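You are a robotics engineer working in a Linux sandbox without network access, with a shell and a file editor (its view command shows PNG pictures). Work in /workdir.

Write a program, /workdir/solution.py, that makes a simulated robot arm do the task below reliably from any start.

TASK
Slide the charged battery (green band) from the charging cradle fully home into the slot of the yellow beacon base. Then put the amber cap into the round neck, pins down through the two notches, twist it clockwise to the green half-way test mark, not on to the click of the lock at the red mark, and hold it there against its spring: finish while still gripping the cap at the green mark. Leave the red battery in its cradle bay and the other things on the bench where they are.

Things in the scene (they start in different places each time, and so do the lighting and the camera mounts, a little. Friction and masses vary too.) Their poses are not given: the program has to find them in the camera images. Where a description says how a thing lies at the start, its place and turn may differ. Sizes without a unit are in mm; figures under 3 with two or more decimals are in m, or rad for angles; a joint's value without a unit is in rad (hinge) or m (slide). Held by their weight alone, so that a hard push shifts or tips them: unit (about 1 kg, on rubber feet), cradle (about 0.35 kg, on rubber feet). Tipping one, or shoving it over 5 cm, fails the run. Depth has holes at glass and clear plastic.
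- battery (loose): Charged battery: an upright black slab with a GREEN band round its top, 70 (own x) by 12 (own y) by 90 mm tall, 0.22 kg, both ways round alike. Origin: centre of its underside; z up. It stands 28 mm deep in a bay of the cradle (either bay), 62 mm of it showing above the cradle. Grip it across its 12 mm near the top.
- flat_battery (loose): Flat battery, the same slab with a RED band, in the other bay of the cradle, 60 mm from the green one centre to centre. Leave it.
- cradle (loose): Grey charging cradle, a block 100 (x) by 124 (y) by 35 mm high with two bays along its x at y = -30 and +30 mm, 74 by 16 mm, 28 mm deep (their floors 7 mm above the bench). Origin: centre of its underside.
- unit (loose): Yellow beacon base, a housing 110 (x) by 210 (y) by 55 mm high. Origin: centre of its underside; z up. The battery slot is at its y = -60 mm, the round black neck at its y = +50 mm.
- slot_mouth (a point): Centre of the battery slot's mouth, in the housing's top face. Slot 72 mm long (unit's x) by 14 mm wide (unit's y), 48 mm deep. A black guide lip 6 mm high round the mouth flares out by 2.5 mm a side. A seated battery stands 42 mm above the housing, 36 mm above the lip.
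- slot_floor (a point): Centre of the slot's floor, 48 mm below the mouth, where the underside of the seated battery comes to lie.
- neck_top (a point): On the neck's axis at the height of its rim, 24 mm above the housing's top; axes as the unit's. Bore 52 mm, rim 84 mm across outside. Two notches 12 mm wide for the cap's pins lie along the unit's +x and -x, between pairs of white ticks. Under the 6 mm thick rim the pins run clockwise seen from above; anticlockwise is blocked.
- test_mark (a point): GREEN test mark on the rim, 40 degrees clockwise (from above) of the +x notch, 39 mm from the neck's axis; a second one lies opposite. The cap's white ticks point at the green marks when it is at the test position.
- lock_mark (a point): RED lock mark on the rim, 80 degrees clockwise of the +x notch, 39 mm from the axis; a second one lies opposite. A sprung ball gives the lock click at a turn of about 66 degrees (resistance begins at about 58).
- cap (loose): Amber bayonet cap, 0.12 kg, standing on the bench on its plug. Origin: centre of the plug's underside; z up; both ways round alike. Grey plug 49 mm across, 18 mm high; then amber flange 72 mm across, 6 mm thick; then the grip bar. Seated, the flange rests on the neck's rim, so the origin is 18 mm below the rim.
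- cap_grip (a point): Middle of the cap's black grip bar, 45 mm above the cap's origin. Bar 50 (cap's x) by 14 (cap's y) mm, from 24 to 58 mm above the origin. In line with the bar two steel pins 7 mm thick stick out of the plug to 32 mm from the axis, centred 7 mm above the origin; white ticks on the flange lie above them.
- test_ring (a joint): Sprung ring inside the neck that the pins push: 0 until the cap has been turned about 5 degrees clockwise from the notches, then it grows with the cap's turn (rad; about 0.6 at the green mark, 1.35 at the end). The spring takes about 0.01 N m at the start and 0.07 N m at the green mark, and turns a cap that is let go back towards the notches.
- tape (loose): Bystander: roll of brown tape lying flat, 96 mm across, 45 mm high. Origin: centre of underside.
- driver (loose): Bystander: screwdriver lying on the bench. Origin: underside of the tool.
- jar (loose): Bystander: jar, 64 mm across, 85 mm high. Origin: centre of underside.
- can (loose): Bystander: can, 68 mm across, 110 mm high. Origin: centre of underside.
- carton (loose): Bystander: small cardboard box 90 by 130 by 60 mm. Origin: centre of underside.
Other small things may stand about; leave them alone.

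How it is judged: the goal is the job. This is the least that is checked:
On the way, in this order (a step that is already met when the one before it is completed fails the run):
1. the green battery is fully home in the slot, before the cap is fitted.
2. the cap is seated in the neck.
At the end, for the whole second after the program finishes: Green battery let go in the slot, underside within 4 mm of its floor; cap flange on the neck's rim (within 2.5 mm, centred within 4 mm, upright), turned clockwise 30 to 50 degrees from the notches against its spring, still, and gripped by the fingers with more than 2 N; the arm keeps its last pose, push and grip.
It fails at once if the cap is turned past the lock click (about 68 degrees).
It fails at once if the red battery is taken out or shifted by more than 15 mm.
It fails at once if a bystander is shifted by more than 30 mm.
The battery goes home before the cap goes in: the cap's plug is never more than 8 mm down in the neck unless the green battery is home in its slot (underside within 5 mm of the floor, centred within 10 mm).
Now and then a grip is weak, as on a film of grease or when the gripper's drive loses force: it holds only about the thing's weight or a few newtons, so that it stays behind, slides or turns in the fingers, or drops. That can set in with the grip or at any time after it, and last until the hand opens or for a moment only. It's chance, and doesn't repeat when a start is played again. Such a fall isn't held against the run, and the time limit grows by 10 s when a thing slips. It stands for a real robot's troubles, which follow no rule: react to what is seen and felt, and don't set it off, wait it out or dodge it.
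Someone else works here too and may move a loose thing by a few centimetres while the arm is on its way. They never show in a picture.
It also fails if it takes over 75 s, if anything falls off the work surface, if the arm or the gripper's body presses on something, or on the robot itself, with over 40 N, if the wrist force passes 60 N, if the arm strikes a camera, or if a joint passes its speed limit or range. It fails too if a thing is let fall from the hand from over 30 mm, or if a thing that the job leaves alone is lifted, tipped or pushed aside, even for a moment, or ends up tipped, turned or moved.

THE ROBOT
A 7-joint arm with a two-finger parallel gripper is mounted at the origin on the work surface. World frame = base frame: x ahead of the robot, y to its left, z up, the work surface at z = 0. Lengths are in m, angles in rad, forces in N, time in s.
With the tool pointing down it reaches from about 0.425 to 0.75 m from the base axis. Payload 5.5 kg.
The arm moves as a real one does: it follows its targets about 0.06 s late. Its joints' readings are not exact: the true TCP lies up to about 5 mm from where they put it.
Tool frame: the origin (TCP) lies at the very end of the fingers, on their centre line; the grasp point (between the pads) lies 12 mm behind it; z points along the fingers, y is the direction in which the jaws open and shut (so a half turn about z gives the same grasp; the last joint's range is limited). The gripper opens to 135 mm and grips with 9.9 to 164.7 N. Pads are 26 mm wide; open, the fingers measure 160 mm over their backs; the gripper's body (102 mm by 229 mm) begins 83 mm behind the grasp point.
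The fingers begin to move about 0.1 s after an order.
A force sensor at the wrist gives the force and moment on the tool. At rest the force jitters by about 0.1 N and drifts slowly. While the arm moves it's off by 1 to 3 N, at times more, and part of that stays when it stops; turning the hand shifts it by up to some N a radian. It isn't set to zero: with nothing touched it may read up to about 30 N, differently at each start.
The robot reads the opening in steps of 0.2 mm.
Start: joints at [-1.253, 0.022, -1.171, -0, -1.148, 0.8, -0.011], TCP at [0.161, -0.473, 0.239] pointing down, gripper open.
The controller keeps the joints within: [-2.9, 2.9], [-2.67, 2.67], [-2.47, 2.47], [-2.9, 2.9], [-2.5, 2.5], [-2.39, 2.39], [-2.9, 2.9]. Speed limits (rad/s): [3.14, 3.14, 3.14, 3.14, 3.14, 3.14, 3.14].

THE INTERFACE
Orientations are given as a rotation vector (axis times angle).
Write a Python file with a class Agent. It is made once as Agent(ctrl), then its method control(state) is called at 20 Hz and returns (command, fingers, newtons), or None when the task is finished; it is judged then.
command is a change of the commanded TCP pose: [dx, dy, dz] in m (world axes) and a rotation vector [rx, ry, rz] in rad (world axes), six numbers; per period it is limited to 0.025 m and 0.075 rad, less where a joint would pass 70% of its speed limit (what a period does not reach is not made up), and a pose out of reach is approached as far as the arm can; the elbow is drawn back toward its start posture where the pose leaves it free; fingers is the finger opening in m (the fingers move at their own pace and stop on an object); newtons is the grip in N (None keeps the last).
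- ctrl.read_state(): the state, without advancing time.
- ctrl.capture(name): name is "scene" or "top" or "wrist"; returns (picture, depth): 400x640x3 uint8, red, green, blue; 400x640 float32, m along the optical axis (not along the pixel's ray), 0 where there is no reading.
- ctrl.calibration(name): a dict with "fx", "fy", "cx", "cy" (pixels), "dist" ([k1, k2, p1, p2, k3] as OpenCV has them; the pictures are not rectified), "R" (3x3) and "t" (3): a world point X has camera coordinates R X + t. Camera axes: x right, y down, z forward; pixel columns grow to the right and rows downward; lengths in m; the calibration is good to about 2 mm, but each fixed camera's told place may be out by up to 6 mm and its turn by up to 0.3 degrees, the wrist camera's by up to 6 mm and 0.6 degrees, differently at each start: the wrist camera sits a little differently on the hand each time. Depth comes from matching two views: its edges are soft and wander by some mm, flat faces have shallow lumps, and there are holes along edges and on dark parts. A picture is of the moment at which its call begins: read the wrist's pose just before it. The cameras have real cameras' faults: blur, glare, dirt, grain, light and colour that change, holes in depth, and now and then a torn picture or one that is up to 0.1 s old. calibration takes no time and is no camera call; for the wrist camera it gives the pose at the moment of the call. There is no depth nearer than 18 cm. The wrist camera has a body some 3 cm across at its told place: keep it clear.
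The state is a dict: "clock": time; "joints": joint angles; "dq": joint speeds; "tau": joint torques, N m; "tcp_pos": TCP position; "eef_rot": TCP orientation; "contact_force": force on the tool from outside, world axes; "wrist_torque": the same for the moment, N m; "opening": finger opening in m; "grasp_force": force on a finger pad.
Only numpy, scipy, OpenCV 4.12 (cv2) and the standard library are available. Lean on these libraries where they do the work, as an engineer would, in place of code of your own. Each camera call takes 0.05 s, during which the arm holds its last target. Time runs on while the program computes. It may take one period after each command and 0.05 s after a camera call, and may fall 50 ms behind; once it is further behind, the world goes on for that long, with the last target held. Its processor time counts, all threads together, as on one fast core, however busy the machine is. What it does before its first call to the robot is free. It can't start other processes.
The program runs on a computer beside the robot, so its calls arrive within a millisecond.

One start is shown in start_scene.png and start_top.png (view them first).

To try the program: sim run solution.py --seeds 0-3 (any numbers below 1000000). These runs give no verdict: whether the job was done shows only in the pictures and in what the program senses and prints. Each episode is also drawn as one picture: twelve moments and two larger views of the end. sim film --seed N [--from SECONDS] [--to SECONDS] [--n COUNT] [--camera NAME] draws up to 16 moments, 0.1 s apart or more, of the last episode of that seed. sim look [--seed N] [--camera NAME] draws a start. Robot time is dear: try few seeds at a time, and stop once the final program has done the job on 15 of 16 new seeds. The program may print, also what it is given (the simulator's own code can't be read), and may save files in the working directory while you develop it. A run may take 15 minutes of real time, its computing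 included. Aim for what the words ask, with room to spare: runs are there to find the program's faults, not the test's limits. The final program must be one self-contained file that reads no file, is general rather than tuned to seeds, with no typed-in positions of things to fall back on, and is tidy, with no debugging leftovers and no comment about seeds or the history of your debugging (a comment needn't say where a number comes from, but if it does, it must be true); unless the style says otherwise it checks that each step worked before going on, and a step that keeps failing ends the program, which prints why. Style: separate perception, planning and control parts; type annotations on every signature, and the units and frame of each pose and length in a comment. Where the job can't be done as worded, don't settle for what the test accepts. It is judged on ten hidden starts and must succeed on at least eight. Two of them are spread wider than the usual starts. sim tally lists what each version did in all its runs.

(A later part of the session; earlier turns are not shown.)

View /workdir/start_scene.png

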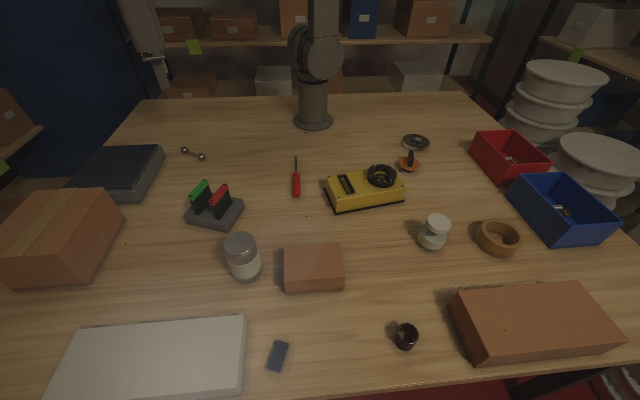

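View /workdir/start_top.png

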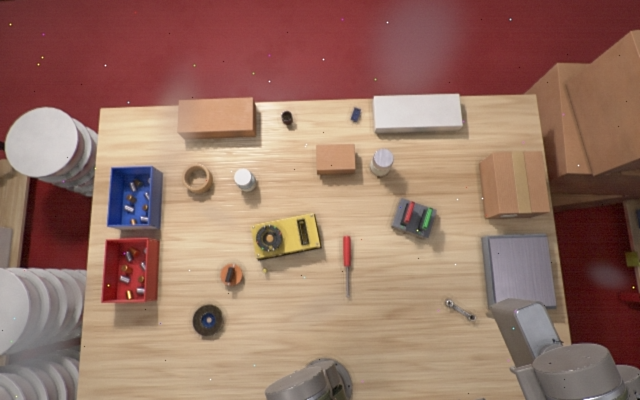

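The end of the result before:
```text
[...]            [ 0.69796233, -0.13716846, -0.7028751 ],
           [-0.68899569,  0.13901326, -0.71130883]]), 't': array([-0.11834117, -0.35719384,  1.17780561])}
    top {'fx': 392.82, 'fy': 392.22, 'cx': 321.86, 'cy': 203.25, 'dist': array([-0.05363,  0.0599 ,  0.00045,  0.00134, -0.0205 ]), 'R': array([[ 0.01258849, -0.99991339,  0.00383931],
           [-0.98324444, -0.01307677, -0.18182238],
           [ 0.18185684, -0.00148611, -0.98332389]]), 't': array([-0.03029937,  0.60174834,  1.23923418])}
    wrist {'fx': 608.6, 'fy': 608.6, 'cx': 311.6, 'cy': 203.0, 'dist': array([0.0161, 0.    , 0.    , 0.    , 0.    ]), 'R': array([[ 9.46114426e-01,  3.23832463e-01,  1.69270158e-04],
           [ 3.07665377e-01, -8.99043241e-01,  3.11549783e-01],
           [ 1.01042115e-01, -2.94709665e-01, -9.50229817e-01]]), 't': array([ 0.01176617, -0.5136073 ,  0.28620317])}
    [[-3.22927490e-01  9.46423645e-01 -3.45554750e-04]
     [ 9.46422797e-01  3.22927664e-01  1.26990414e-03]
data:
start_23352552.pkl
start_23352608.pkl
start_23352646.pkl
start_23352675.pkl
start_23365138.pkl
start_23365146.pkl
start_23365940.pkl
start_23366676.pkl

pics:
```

```bash
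cd /workdir; cat > dev/v1.py <<'E'
import pickle,glob,cv2,numpy as np
fs=sorted(glob.glob('data/start_*'))
ims=[pickle.load(open(f,'rb')) for f in fs]
t=[cv2.resize(d['top'][0][120:370,130:530,::-1],None,fx=1.6,fy=1.6,interpolation=cv2.INTER_CUBIC) for d in ims]
cv2.imwrite('pics/a.png',np.vstack([np.hstack(t[i:i+2]) for i in range(0,8,2)]))
d=ims[0]
def dv(x,lo,hi): return cv2.applyColorMap(np.clip((x-lo)/(hi-lo)*255,0,255).astype('u1'),cv2.COLORMAP_TURBO)*(x>0)[...,None]
def Z(d):
    im,de,c=d
    v,u=np.mgrid[:400,:640]
    p=cv2.undistortPoints(np.stack([u,v],-1).reshape(-1,1,2).astype('f4'),np.array([[c['fx'],0,c['cx']],[0,c['fy'],c['cy']],[0,0,1]]),c['dist']).reshape(400,640,2)
    X=(np.dstack([p*de[...,None],de])-c['t'])@c['R']
    return np.where(de>0,X[...,2]+1,0)
cv2.imwrite('pics/b.png',np.vstack([np.hstack([d[n][0][...,::-1],dv(Z(d[n]),.98,1.12)]) for n in['top','scene','wrist']]))
E
python3 dev/v1.py
```

View /workdir/pics/a.png

View /workdir/pics/b.png

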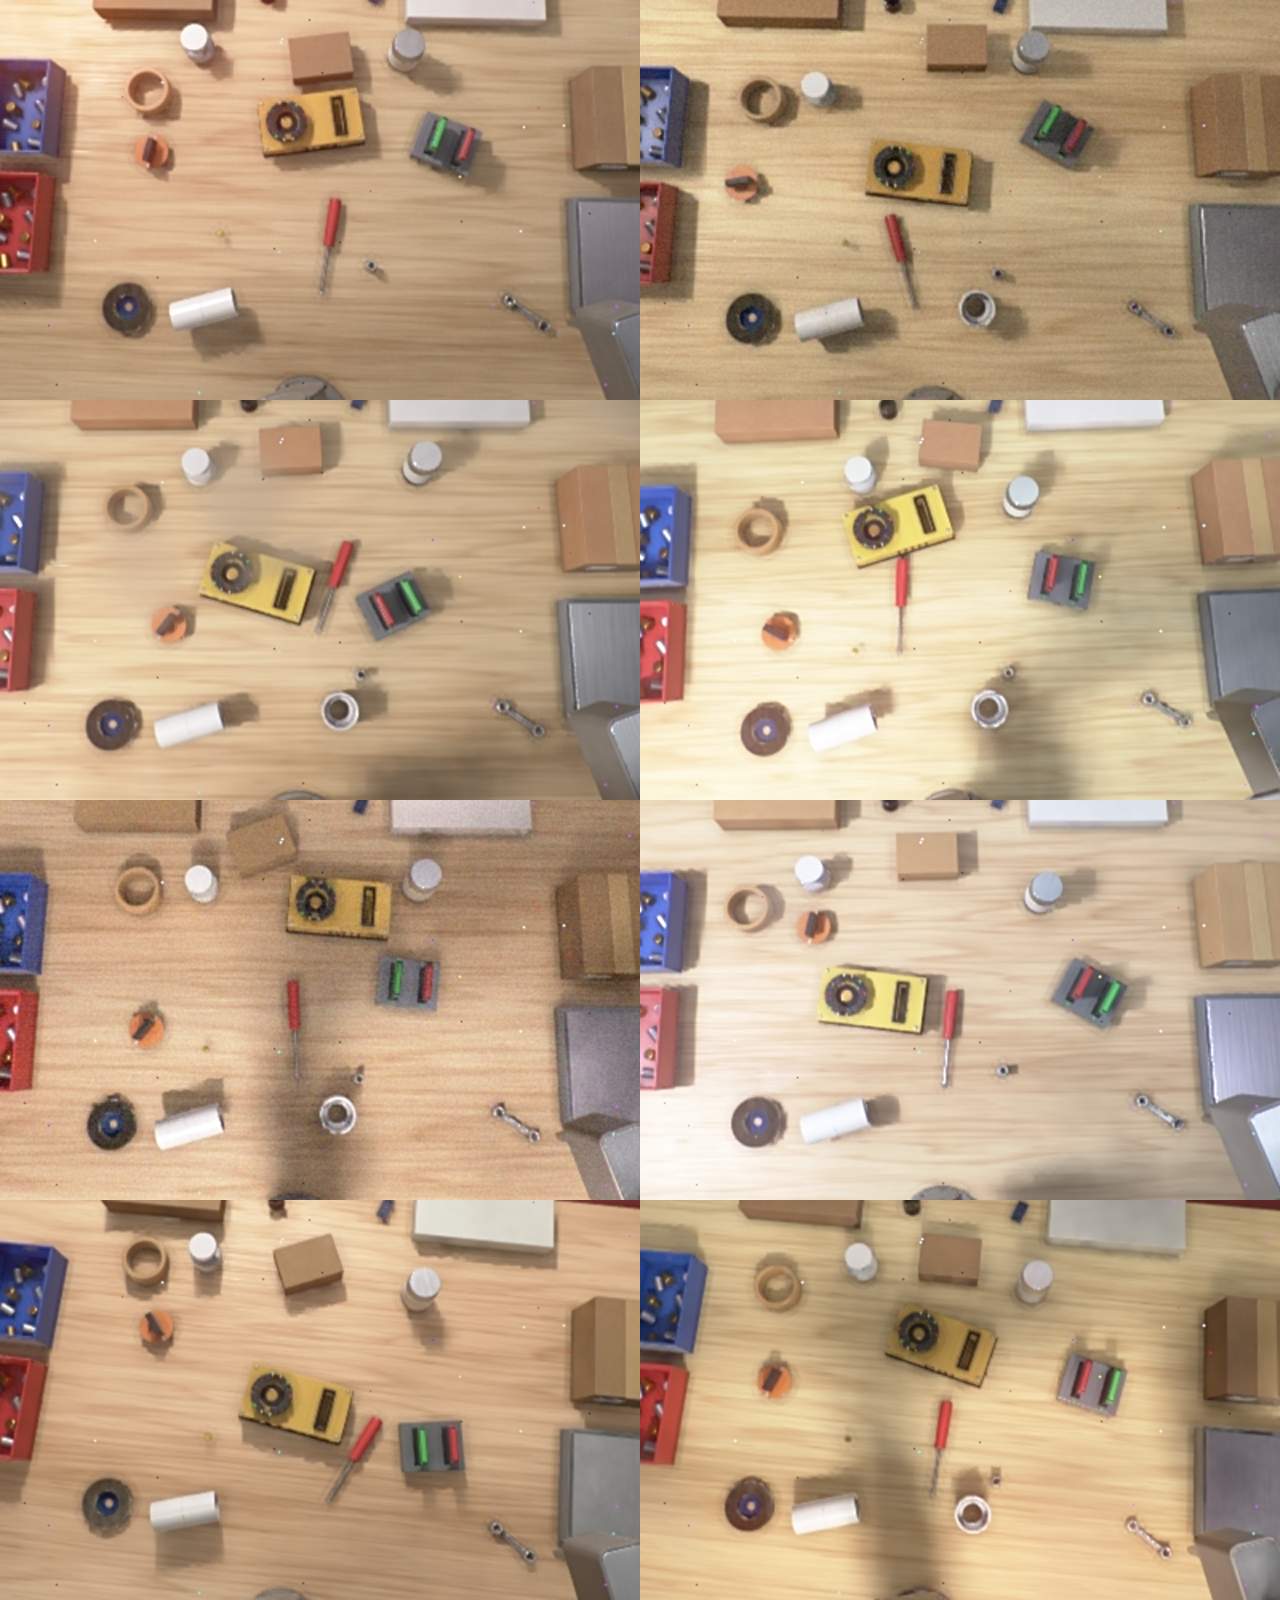

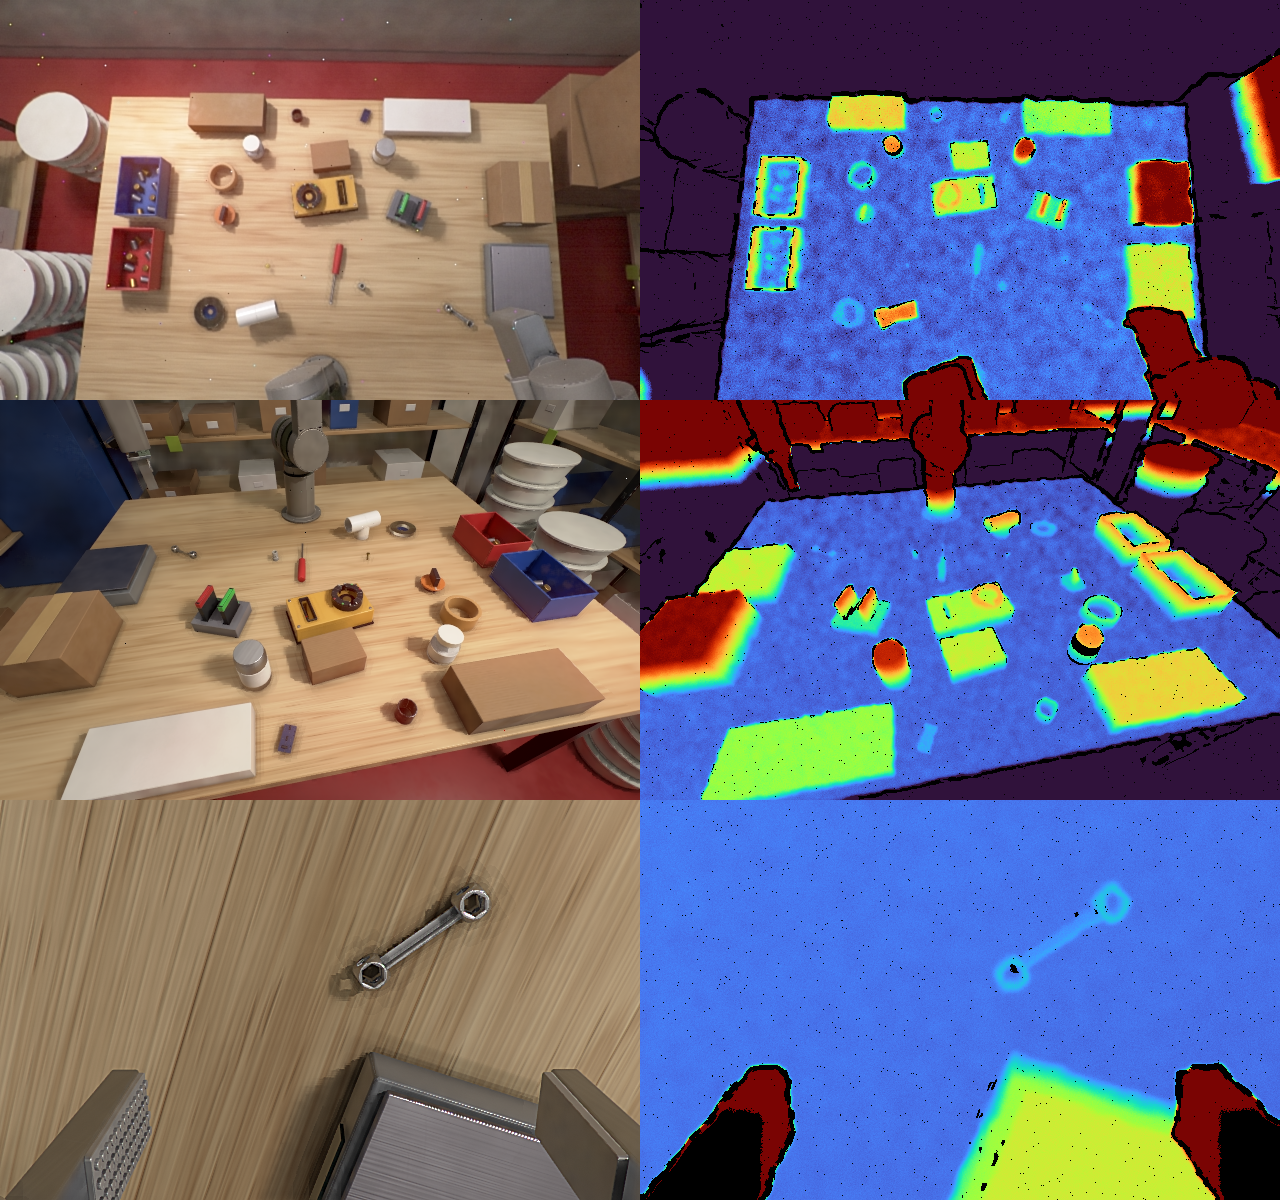

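```bash
cd /workdir; cat > dev/v2.py <<'E'
import pickle,glob,cv2,numpy as np
fs=sorted(glob.glob('data/start_*'))
def Z(d):
    im,de,c=d
    v,u=np.mgrid[:400,:640]
    p=cv2.undistortPoints(np.stack([u,v],-1).reshape(-1,1,2).astype('f4'),np.array([[c['fx'],0,c['cx']],[0,c['fy'],c['cy']],[0,0,1]]),c['dist']).reshape(400,640,2)
    X=(np.dstack([p*de[...,None],de])-c['t'])@c['R']
    return X
out=[]
for f in fs:
    d=pickle.load(open(f,'rb'))
    X=Z(d['top']); im=d['top'][0].astype('f4')
    b=(abs(X[...,2])<.012)&(X[...,0]>.3)&(X[...,0]<.8)&(abs(X[...,1])<.45)&(d['top'][1]>0)
    m=np.median(im[b],0); print(m, np.median(X[b][:,2]), np.std(X[b][:,2]))
    w=im/m*np.array([200,170,135])
    w=np.clip(w,0,255).astype('u1')
    hsv=cv2.cvtColor(cv2.GaussianBlur(w,(3,3),0),cv2.COLOR_RGB2HSV)
    o=np.hstack([w[130:300,170:490,::-1],cv2.applyColorMap(hsv[130:300,170:490,1],cv2.COLORMAP_TURBO),cv2.applyColorMap(np.clip(hsv[130:300,170:490,0]*6.,0,255).astype('u1'),cv2.COLORMAP_TURBO),cv2.applyColorMap(np.clip(X[130:300,170:490,2]*2550,0,255).astype('u1'),cv2.COLORMAP_TURBO)])
    out.append(o)
cv2.imwrite('pics/a.png',np.vstack(out))
E
python3 dev/v2.py
```

View /workdir/pics/a.png

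```text
[207. 172. 138.] -0.002549944705330645 0.00396172591279096
[191. 164. 125.] -0.0019424221860024201 0.0039795015690753605
[208. 180. 146.] -0.0030435791020314 0.003855202218569796
[233. 215. 173.] -0.006475011261632974 0.00403197531730104
[205. 167. 134.] -0.002809009666446767 0.00407317466311568
[225. 203. 177.] -0.0031643674284953177 0.0038808886715644845
[214. 175. 138.] -0.004040945335019894 0.0038818063877762185
[203. 175. 133.] -0.003782416023629453 0.003964467835944592
```

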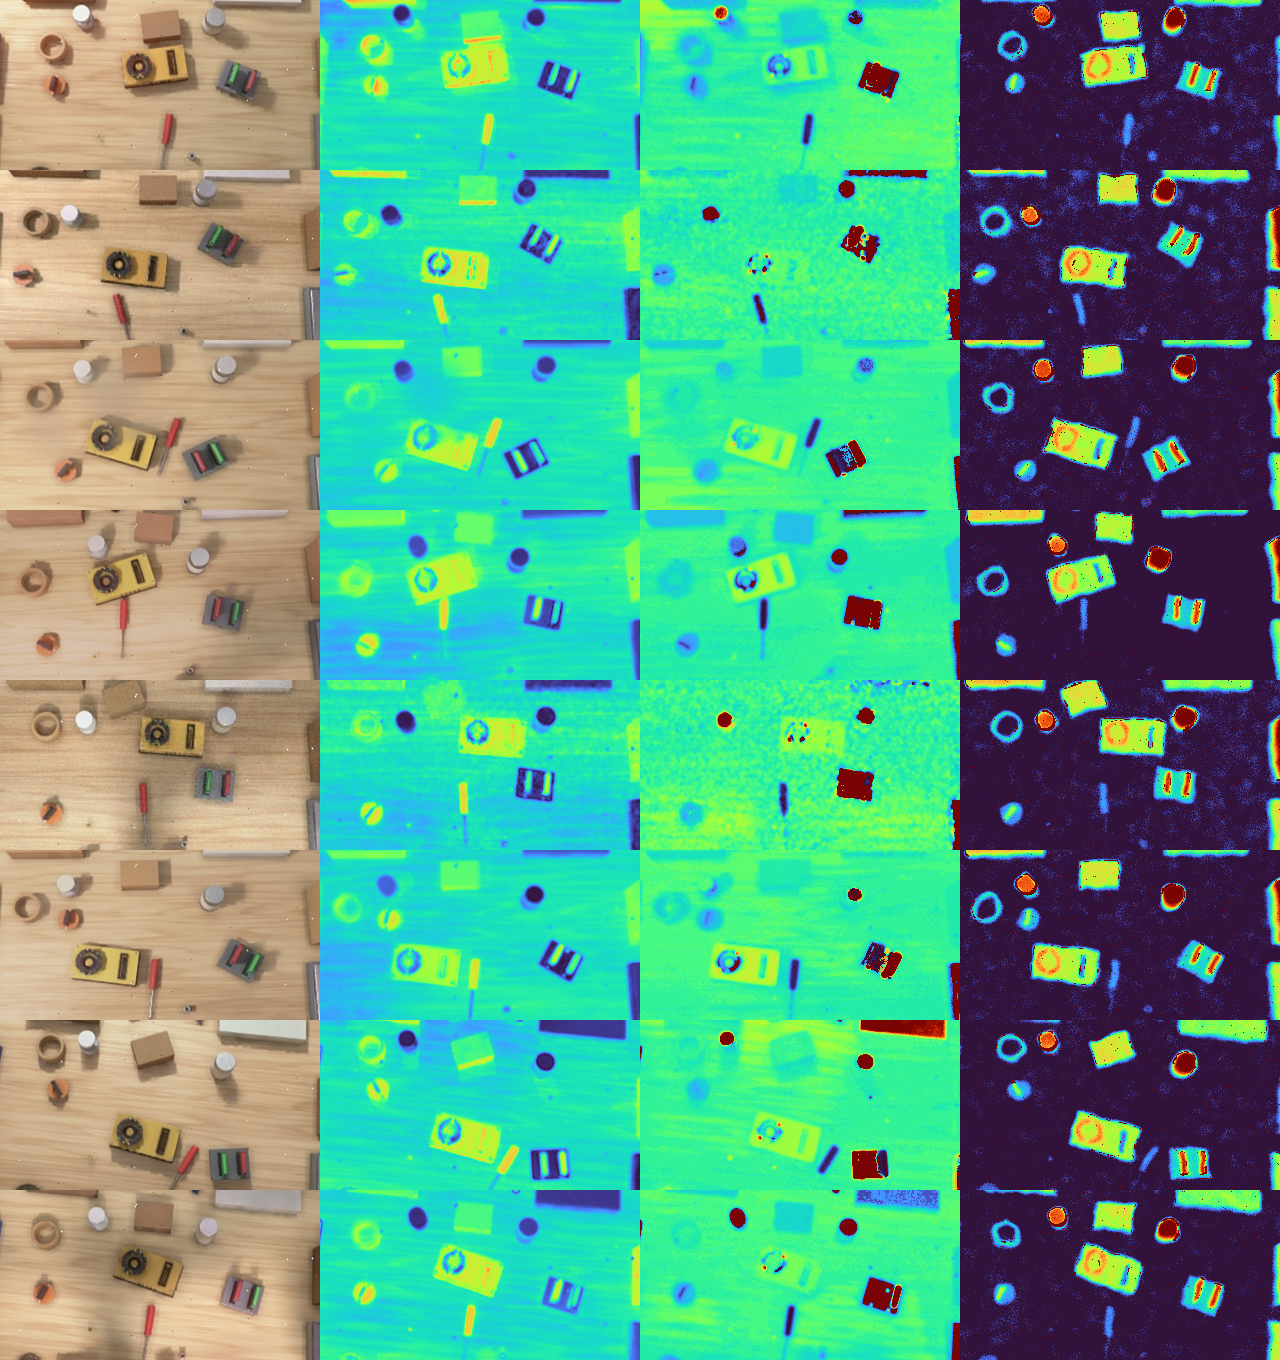

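```bash
cd /workdir; cat > dev/survey.py <<'E'
import numpy as np, pickle, time, cv2
from scipy.spatial.transform import Rotation as Ro
def cloud(de,c):
    v,u=np.mgrid[:400,:640]
    p=cv2.undistortPoints(np.stack([u,v],-1).reshape(-1,1,2).astype('f4'),np.array([[c['fx'],0,c['cx']],[0,c['fy'],c['cy']],[0,0,1]]),c['dist']).reshape(400,640,2)
    return (np.dstack([p*de[...,None],de])-c['t'])@c['R']
def down(yaw): return Ro.from_euler('z',yaw)*Ro.from_matrix(np.diag([-1.,1,-1]))
def big(m):
    n,l,s,_=cv2.connectedComponentsWithStats(m.astype('u1')); return l==1+np.argmax(s[1:,4])
def pca(P):
    c=P.mean(0); w,v=np.linalg.eigh(np.cov((P-c).T)); a=np.arctan2(v[1,1],v[0,1]); return c,(a+np.pi/2)%np.pi-np.pi/2
class Agent:
    def __init__(s,ctrl):
        s.c=ctrl; st=ctrl.read_state(); s.p=st['tcp_pos'].copy(); s.R=Ro.from_rotvec(st['eef_rot']); s.f=.135; s.n=40; s.g=s.run(); s.shots=[]; s.log=[]
    def control(s,st):
        s.st=st; s.log.append((st,s.p.copy(),s.R.as_rotvec()))
        try: return next(s.g),s.f,s.n
        except StopIteration:
            pickle.dump((s.shots,s.log),open('data/sv_%d.pkl'%(time.time()*1000%1e8),'wb')); return None
    def move(s,p,yaw,v=.3,w=1.):
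        p=np.array(p); p0=s.p.copy(); R0=s.R; rv=(down(yaw)*R0.inv()).as_rotvec()
        n=int(max(np.linalg.norm(p-p0)/v,np.linalg.norm(rv)/w,.2)*1.5/.05)+1
        for i in range(1,n+1):
            t=i/n; a=t*t*(3-2*t); q=p0+a*(p-p0); R=Ro.from_rotvec(a*rv)*R0
            c=np.r_[q-s.p,(R*s.R.inv()).as_rotvec()]; s.p=q; s.R=R; yield c
        yield from s.wait(.4)
        print('err',np.round((s.st['tcp_pos']-s.p)*1e3,2),np.round(np.degrees((Ro.from_rotvec(s.st['eef_rot'])*s.R.inv()).as_rotvec()),2),np.round(s.st['contact_force'],1),np.round(s.st['joints'],2))
    def wait(s,t):
        for i in range(int(t/.05)): yield np.zeros(6)
    def shot(s,tag):
        st=s.c.read_state(); cal=s.c.calibration('wrist'); im,de=s.c.capture('wrist'); s.shots.append((tag,im,de,cal,st))
    def run(s):
        cal=s.c.calibration('top'); im,de=s.c.capture('top'); X=cloud(de,cal)
        ws=(X[...,0]>.3)&(X[...,0]<.8)&(abs(X[...,1])<.47)&(de>0)
        w=np.clip(im/np.median(im[ws&(abs(X[...,2])<.012)],0)*[200,170,135],0,255).astype('u1')
        h,sa,_=cv2.split(cv2.cvtColor(cv2.GaussianBlur(w,(3,3),0),cv2.COLOR_RGB2HSV)); z=X[...,2]
        b,by=pca(X[big(ws&(h>40)&(h<85)&(sa>70)&(z>.04))][:,:2])
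        u,uy=pca(X[big(ws&(h>16)&(h<32)&(sa>130)&(z>.035))][:,:2]); uy=uy%np.pi-np.pi/2
        m=cv2.morphologyEx((ws&(h>5)&(h<13)&(sa>135)&(z>.005)&(z<.05)).astype('u1'),cv2.MORPH_CLOSE,np.ones((5,5)))
        c,_=pca(X[big(m)][:,:2]); print(b,by,u,uy,c)
        s.shot('start')
        s.f=0.0
        yield from s.move([*b,.2],by); s.shot('closed'); s.f=.05
        yield from s.move([*b,.135],by); s.shot('bat')
        yield from s.move([*b,.135],by+1.2); s.shot('bat_rot')
        yield from s.move([*b,.2],by);
        s.f=.135
        yield from s.move([*c,.2],0); s.shot('cap_hi')
        yield from s.move([*c,.11],0); s.shot('cap')
        yield from s.move([*c,.2],0)
        e=np.array([-np.sin(uy),np.cos(uy)])
        yield from s.move([*u,.2],uy); s.shot('unit')
        yield from s.move([*(u+.05*e),.13],uy); s.shot('neck')
        yield from s.move([*(u-.06*e),.14],uy); s.shot('slot')
E
sim run dev/survey.py --seeds 0-3; cat > dev/v3.py <<'E'
import pickle,glob,cv2,numpy as np,sys
fs=sorted(glob.glob('data/sv_*'))
for k,f in enumerate(fs):
    sh,log=pickle.load(open(f,'rb'))
    t=[s[1][...,::-1] for s in sh[1:]]
    cv2.imwrite('pics/sv%d.png'%k,np.vstack([np.hstack(t[i:i+2]) for i in range(0,8,2)]))
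E
python3 dev/v3.py; ls pics
```

View /workdir/pics/sv0.png

View /workdir/pics/sv2.png

```text
seed 0: ran (18.38 s, 0.38 s of it while the program computed)
  peaks (forces smoothed over 0.04 s; joint_speed as a share of its limit): {'wrist_N': 3.86, 'joint_speed': 0.33}
  printed:
    [ 0.46485598 -0.22494277] 0.5565991246259161 [0.4699276  0.04427334] 0.11320156983981278 [0.41086383 0.24956465]
    err [-0.15 -0.74  0.54] [-0.02 -0.05 -0.  ] [ 1.6  4.5 -9.6] [-0.46  0.05 -1.22  0.   -1.12  0.75 -1.02]
    err [-0.53 -0.55 -0.19] [ 0.07  0.13 -0.  ] [ 1.5  4.7 -9.8] [-0.46  0.05 -1.35  0.   -1.1   0.64 -1.02]
    err [ 0.85 -0.31  0.05] [ 0.06 -0.08  0.02] [ 2.3  3.8 -9.6] [-0.46  0.05 -1.36  0.   -1.1   0.63 -2.22]
    err [ 0.66 -0.24  1.03] [ 0.01 -0.18  0.03] [ 1.6  4.7 -9.9] [-0.46  0.05 -1.22  0.   -1.12  0.75 -1.02]
    err [-0.8   0.62  0.53] [0.1  0.   0.04] [ 1.8  5.3 -9.5] [ 0.53 -0.05 -1.31  0.   -1.17  0.71  0.53]
    err [-0.03 -0.38  0.94] [-0.03 -0.03  0.  ] [ 1.7  5.4 -9.3] [ 0.53 -0.04 -1.5  -0.   -1.13  0.56  0.53]
    err [ 0.43 -0.09 -0.55] [-0.   -0.08 -0.  ] [ 1.8  5.4 -9.6] [ 0.53 -0.04 -1.31 -0.   -1.16  0.71  0.53]
    err [-1.58 -0.47  0.68] [-0.05  0.11  0.01] [ 1.5  5.4 -9.5] [ 0.08 -0.07 -1.33 -0.   -1.18  0.7  -0.03]
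    err [ 0.38 -1.05  0.99] [-0.03 -0.08 -0.03] [ 1.8  5.3 -9.7] [ 0.19 -0.07 -1.48 -0.   -1.15  0.58  0.07]
    err [ 0.45 -0.28  0.12] [-0.05 -0.14  0.03] [ 1.8  5.1 -9.4] [-0.04 -0.06 -1.45 -0.   -1.15  0.6  -0.16]
seed 1: ran (18.66 s, 0.06 s of it while the program computed)
  peaks (forces smoothed over 0.04 s; joint_speed as a share of its limit): {'wrist_N': 3.94, 'joint_speed': 0.32}
  printed:
    [ 0.48619191 -0.27001871] -0.306017619084626 [0.62069187 0.08310156] 0.3736193836284807 [0.41166888 0.34871091]
    err [ 0.08 -0.29  0.56] [-0.04 -0.07  0.01] [ 1.  -4.7 -2.6] [-0.52  0.16 -1.11  0.   -1.07  0.8  -0.21]
    err [-0.25 -0.1  -0.26] [0.06 0.09 0.01] [ 1.2 -4.6 -2.6] [-0.52  0.16 -1.25  0.   -1.05  0.68 -0.21]
    err [-0.18 -0.14 -0.27] [0.02 0.03 0.06] [ 0.8 -4.  -2.3] [-0.52  0.16 -1.25  0.   -1.05  0.68 -1.41]
    err [ 0.87 -0.74  2.36] [-0.17 -0.3   0.03] [ 1.4 -4.8 -2.1] [-0.52  0.16 -1.11  0.   -1.07  0.8  -0.21]
    err [-0.42  0.05  0.54] [ 0.03 -0.03  0.02] [ 1.3 -4.6 -2.4] [ 0.69  0.12 -1.16  0.   -1.09  0.77  0.69]
    err [-0.36  0.1   0.93] [ 0.01 -0.01  0.02] [ 1.2 -4.5 -2.4] [ 0.69  0.12 -1.34  0.   -1.06  0.62  0.69]
    err [-0.08  0.33 -1.29] [-0.01  0.02  0.02] [ 1.2 -4.4 -2.5] [ 0.69  0.12 -1.16  0.   -1.09  0.77  0.69]
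    err [-0.16 -0.17  0.93] [ 0.01 -0.08  0.01] [ 1.1 -4.4 -2.5] [ 0.12  0.37 -0.9   0.   -0.96  0.91 -0.25]
    err [ 0.54 -1.03  0.78] [ 0.02 -0.06 -0.03] [ 1.1 -4.4 -2.4] [ 0.2   0.33 -1.08  0.   -0.97  0.77 -0.17]
    err [-0.07  0.31  0.6 ] [ 0.01 -0.1   0.05] [ 1.1 -4.2 -2.7] [ 0.03  0.41 -0.97  0.   -0.93  0.83 -0.34]
seed 2: ran (20.01 s, 0.26 s of it while the program computed)
  peaks (forces smoothed over 0.04 s; joint_speed as a share of its limit): {'wrist_N': 4.3, 'joint_speed': 0.32}; upsets: ['unit was moved 19 mm at 16.9 s']
  printed:
    [ 0.62883805 -0.23092637] -0.5215001545712177 [0.51620198 0.0175698 ] 0.17050105171823482 [0.48609361 0.408596  ]
    err [ 0.32 -0.08  0.8 ] [-0.03 -0.1   0.01] [-0.1 -1.9 -8.2] [-0.36  0.5  -0.75  0.   -0.88  1.01  0.16]
    err [ 1.15 -0.39  0.98] [-0.05 -0.13  0.01] [-0.2 -1.9 -8.1] [-0.36  0.49 -0.89  0.   -0.88  0.88  0.16]
    err [-0.65  0.29  0.38] [0.01 0.03 0.07] [-0.4 -1.8 -8.3] [-0.36  0.49 -0.89  0.   -0.89  0.88 -1.04]
    err [ 0.34 -0.09  0.63] [-0.04 -0.12  0.04] [-0.1 -2.1 -8.4] [-0.36  0.5  -0.75  0.   -0.88  1.01  0.16]
    err [ 0.07 -0.62  0.49] [-0.04 -0.08 -0.01] [-0.3 -1.8 -8.3] [ 0.69  0.39 -0.87 -0.   -0.94  0.93  0.69]
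    err [ 0.27 -0.48 -0.4 ] [-0.1  -0.02  0.01] [-0.2 -1.9 -8.1] [ 0.69  0.39 -1.05 -0.   -0.93  0.77  0.69]
    err [ 0.58 -0.2   1.06] [ 0.06 -0.21 -0.01] [ 0.  -1.7 -8.5] [ 0.69  0.39 -0.87 -0.   -0.95  0.93  0.69]
    err [-0.24 -1.2   0.62] [-0.08 -0.03 -0.03] [-0.3 -1.7 -8.3] [ 0.02  0.05 -1.22 -0.   -1.12  0.75 -0.15]
    err [-0.47 -0.97 -0.08] [-0.01  0.   -0.03] [-0.3 -1.9 -8.2] [ 0.12  0.04 -1.38 -0.   -1.1   0.62 -0.05]
    err [ 0.46 -0.03  0.71] [-0.02 -0.17  0.03] [-0.3 -1.7 -8.2] [-0.09  0.08 -1.32 -0.   -1.09  0.65 -0.26]
seed 3: ran (16.3 s, 0.35 s of it while the program computed)
  peaks (forces smoothed over 0.04 s; joint_speed as a share of its limit): {'wrist_N': 4.08, 'joint_speed': 0.32}; upsets: ['unit was moved 25 mm at 3.6 s']
  printed:
    [ 0.5753424  -0.25998944] -0.29927381952141197 [ 0.6140997  -0.03834233] -0.2607711795316958 [ 0.69990845 -0.02519807]
    err [ 0.16 -0.26  0.68] [-0.03 -0.08  0.01] [ 2.6 -0.   0.1] [-0.43  0.38 -0.88  0.   -0.95  0.92 -0.13]
    err [ 0.1  -0.23  0.35] [0.01 0.01 0.01] [2.5 0.1 0.2] [-0.43  0.38 -1.02  0.   -0.95  0.8  -0.13]
    err [ 0.21 -0.29  0.59] [-0.03 -0.07  0.06] [ 2.2 -0.2  0.1] [-0.43  0.37 -1.02  0.   -0.95  0.8  -1.34]
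    err [-0.35 -0.03  0.46] [-0.01 -0.04  0.03] [ 2.4 -0.2 -0. ] [-0.43  0.38 -0.88  0.   -0.95  0.92 -0.13]
    err [ 0.69 -0.2   0.77] [-0.   -0.12  0.01] [ 2.3 -0.2 -0.1] [-0.04  0.6  -0.63  0.   -0.81  1.1  -0.04]
    err [ 0.53 -0.19  1.08] [-0.   -0.1   0.01] [2.6 0.1 0.2] [-0.04  0.58 -0.82  0.   -0.82  0.91 -0.04]
    err [-0.28 -0.16  0.36] [ 0.   -0.07  0.01] [ 2.4 -0.1  0.2] [-0.04  0.6  -0.64  0.   -0.81  1.1  -0.04]
    err [0.42 0.45 0.17] [ 0.   -0.    0.06] [ 2.6  0.1 -0.1] [-0.07  0.33 -0.94  0.   -0.97  0.9   0.19]
    err [-1.34 -0.52  0.1 ] [ 0.    0.07 -0.04] [ 2.4 -0.1  0. ] [ 0.01  0.36 -1.05  0.   -0.94  0.79  0.27]
    err [0.53 0.4  0.26] [-0.01 -0.08  0.05] [2.5 0.1 0. ] [-0.17  0.3  -1.09  0.   -0.98  0.77  0.09]
seed 0 drawn, picture: /workdir/pics/film_12_0.png
seed 1 drawn, picture: /workdir/pics/film_12_1.png
seed 2 drawn, picture: /workdir/pics/film_12_2.png
seed 3 drawn, picture: /workdir/pics/film_12_3.png
4 run
a.png
b.png
film_12_0.png
film_12_1.png
film_12_2.png
film_12_3.png
sv0.png
sv1.png
sv2.png
sv3.png
```

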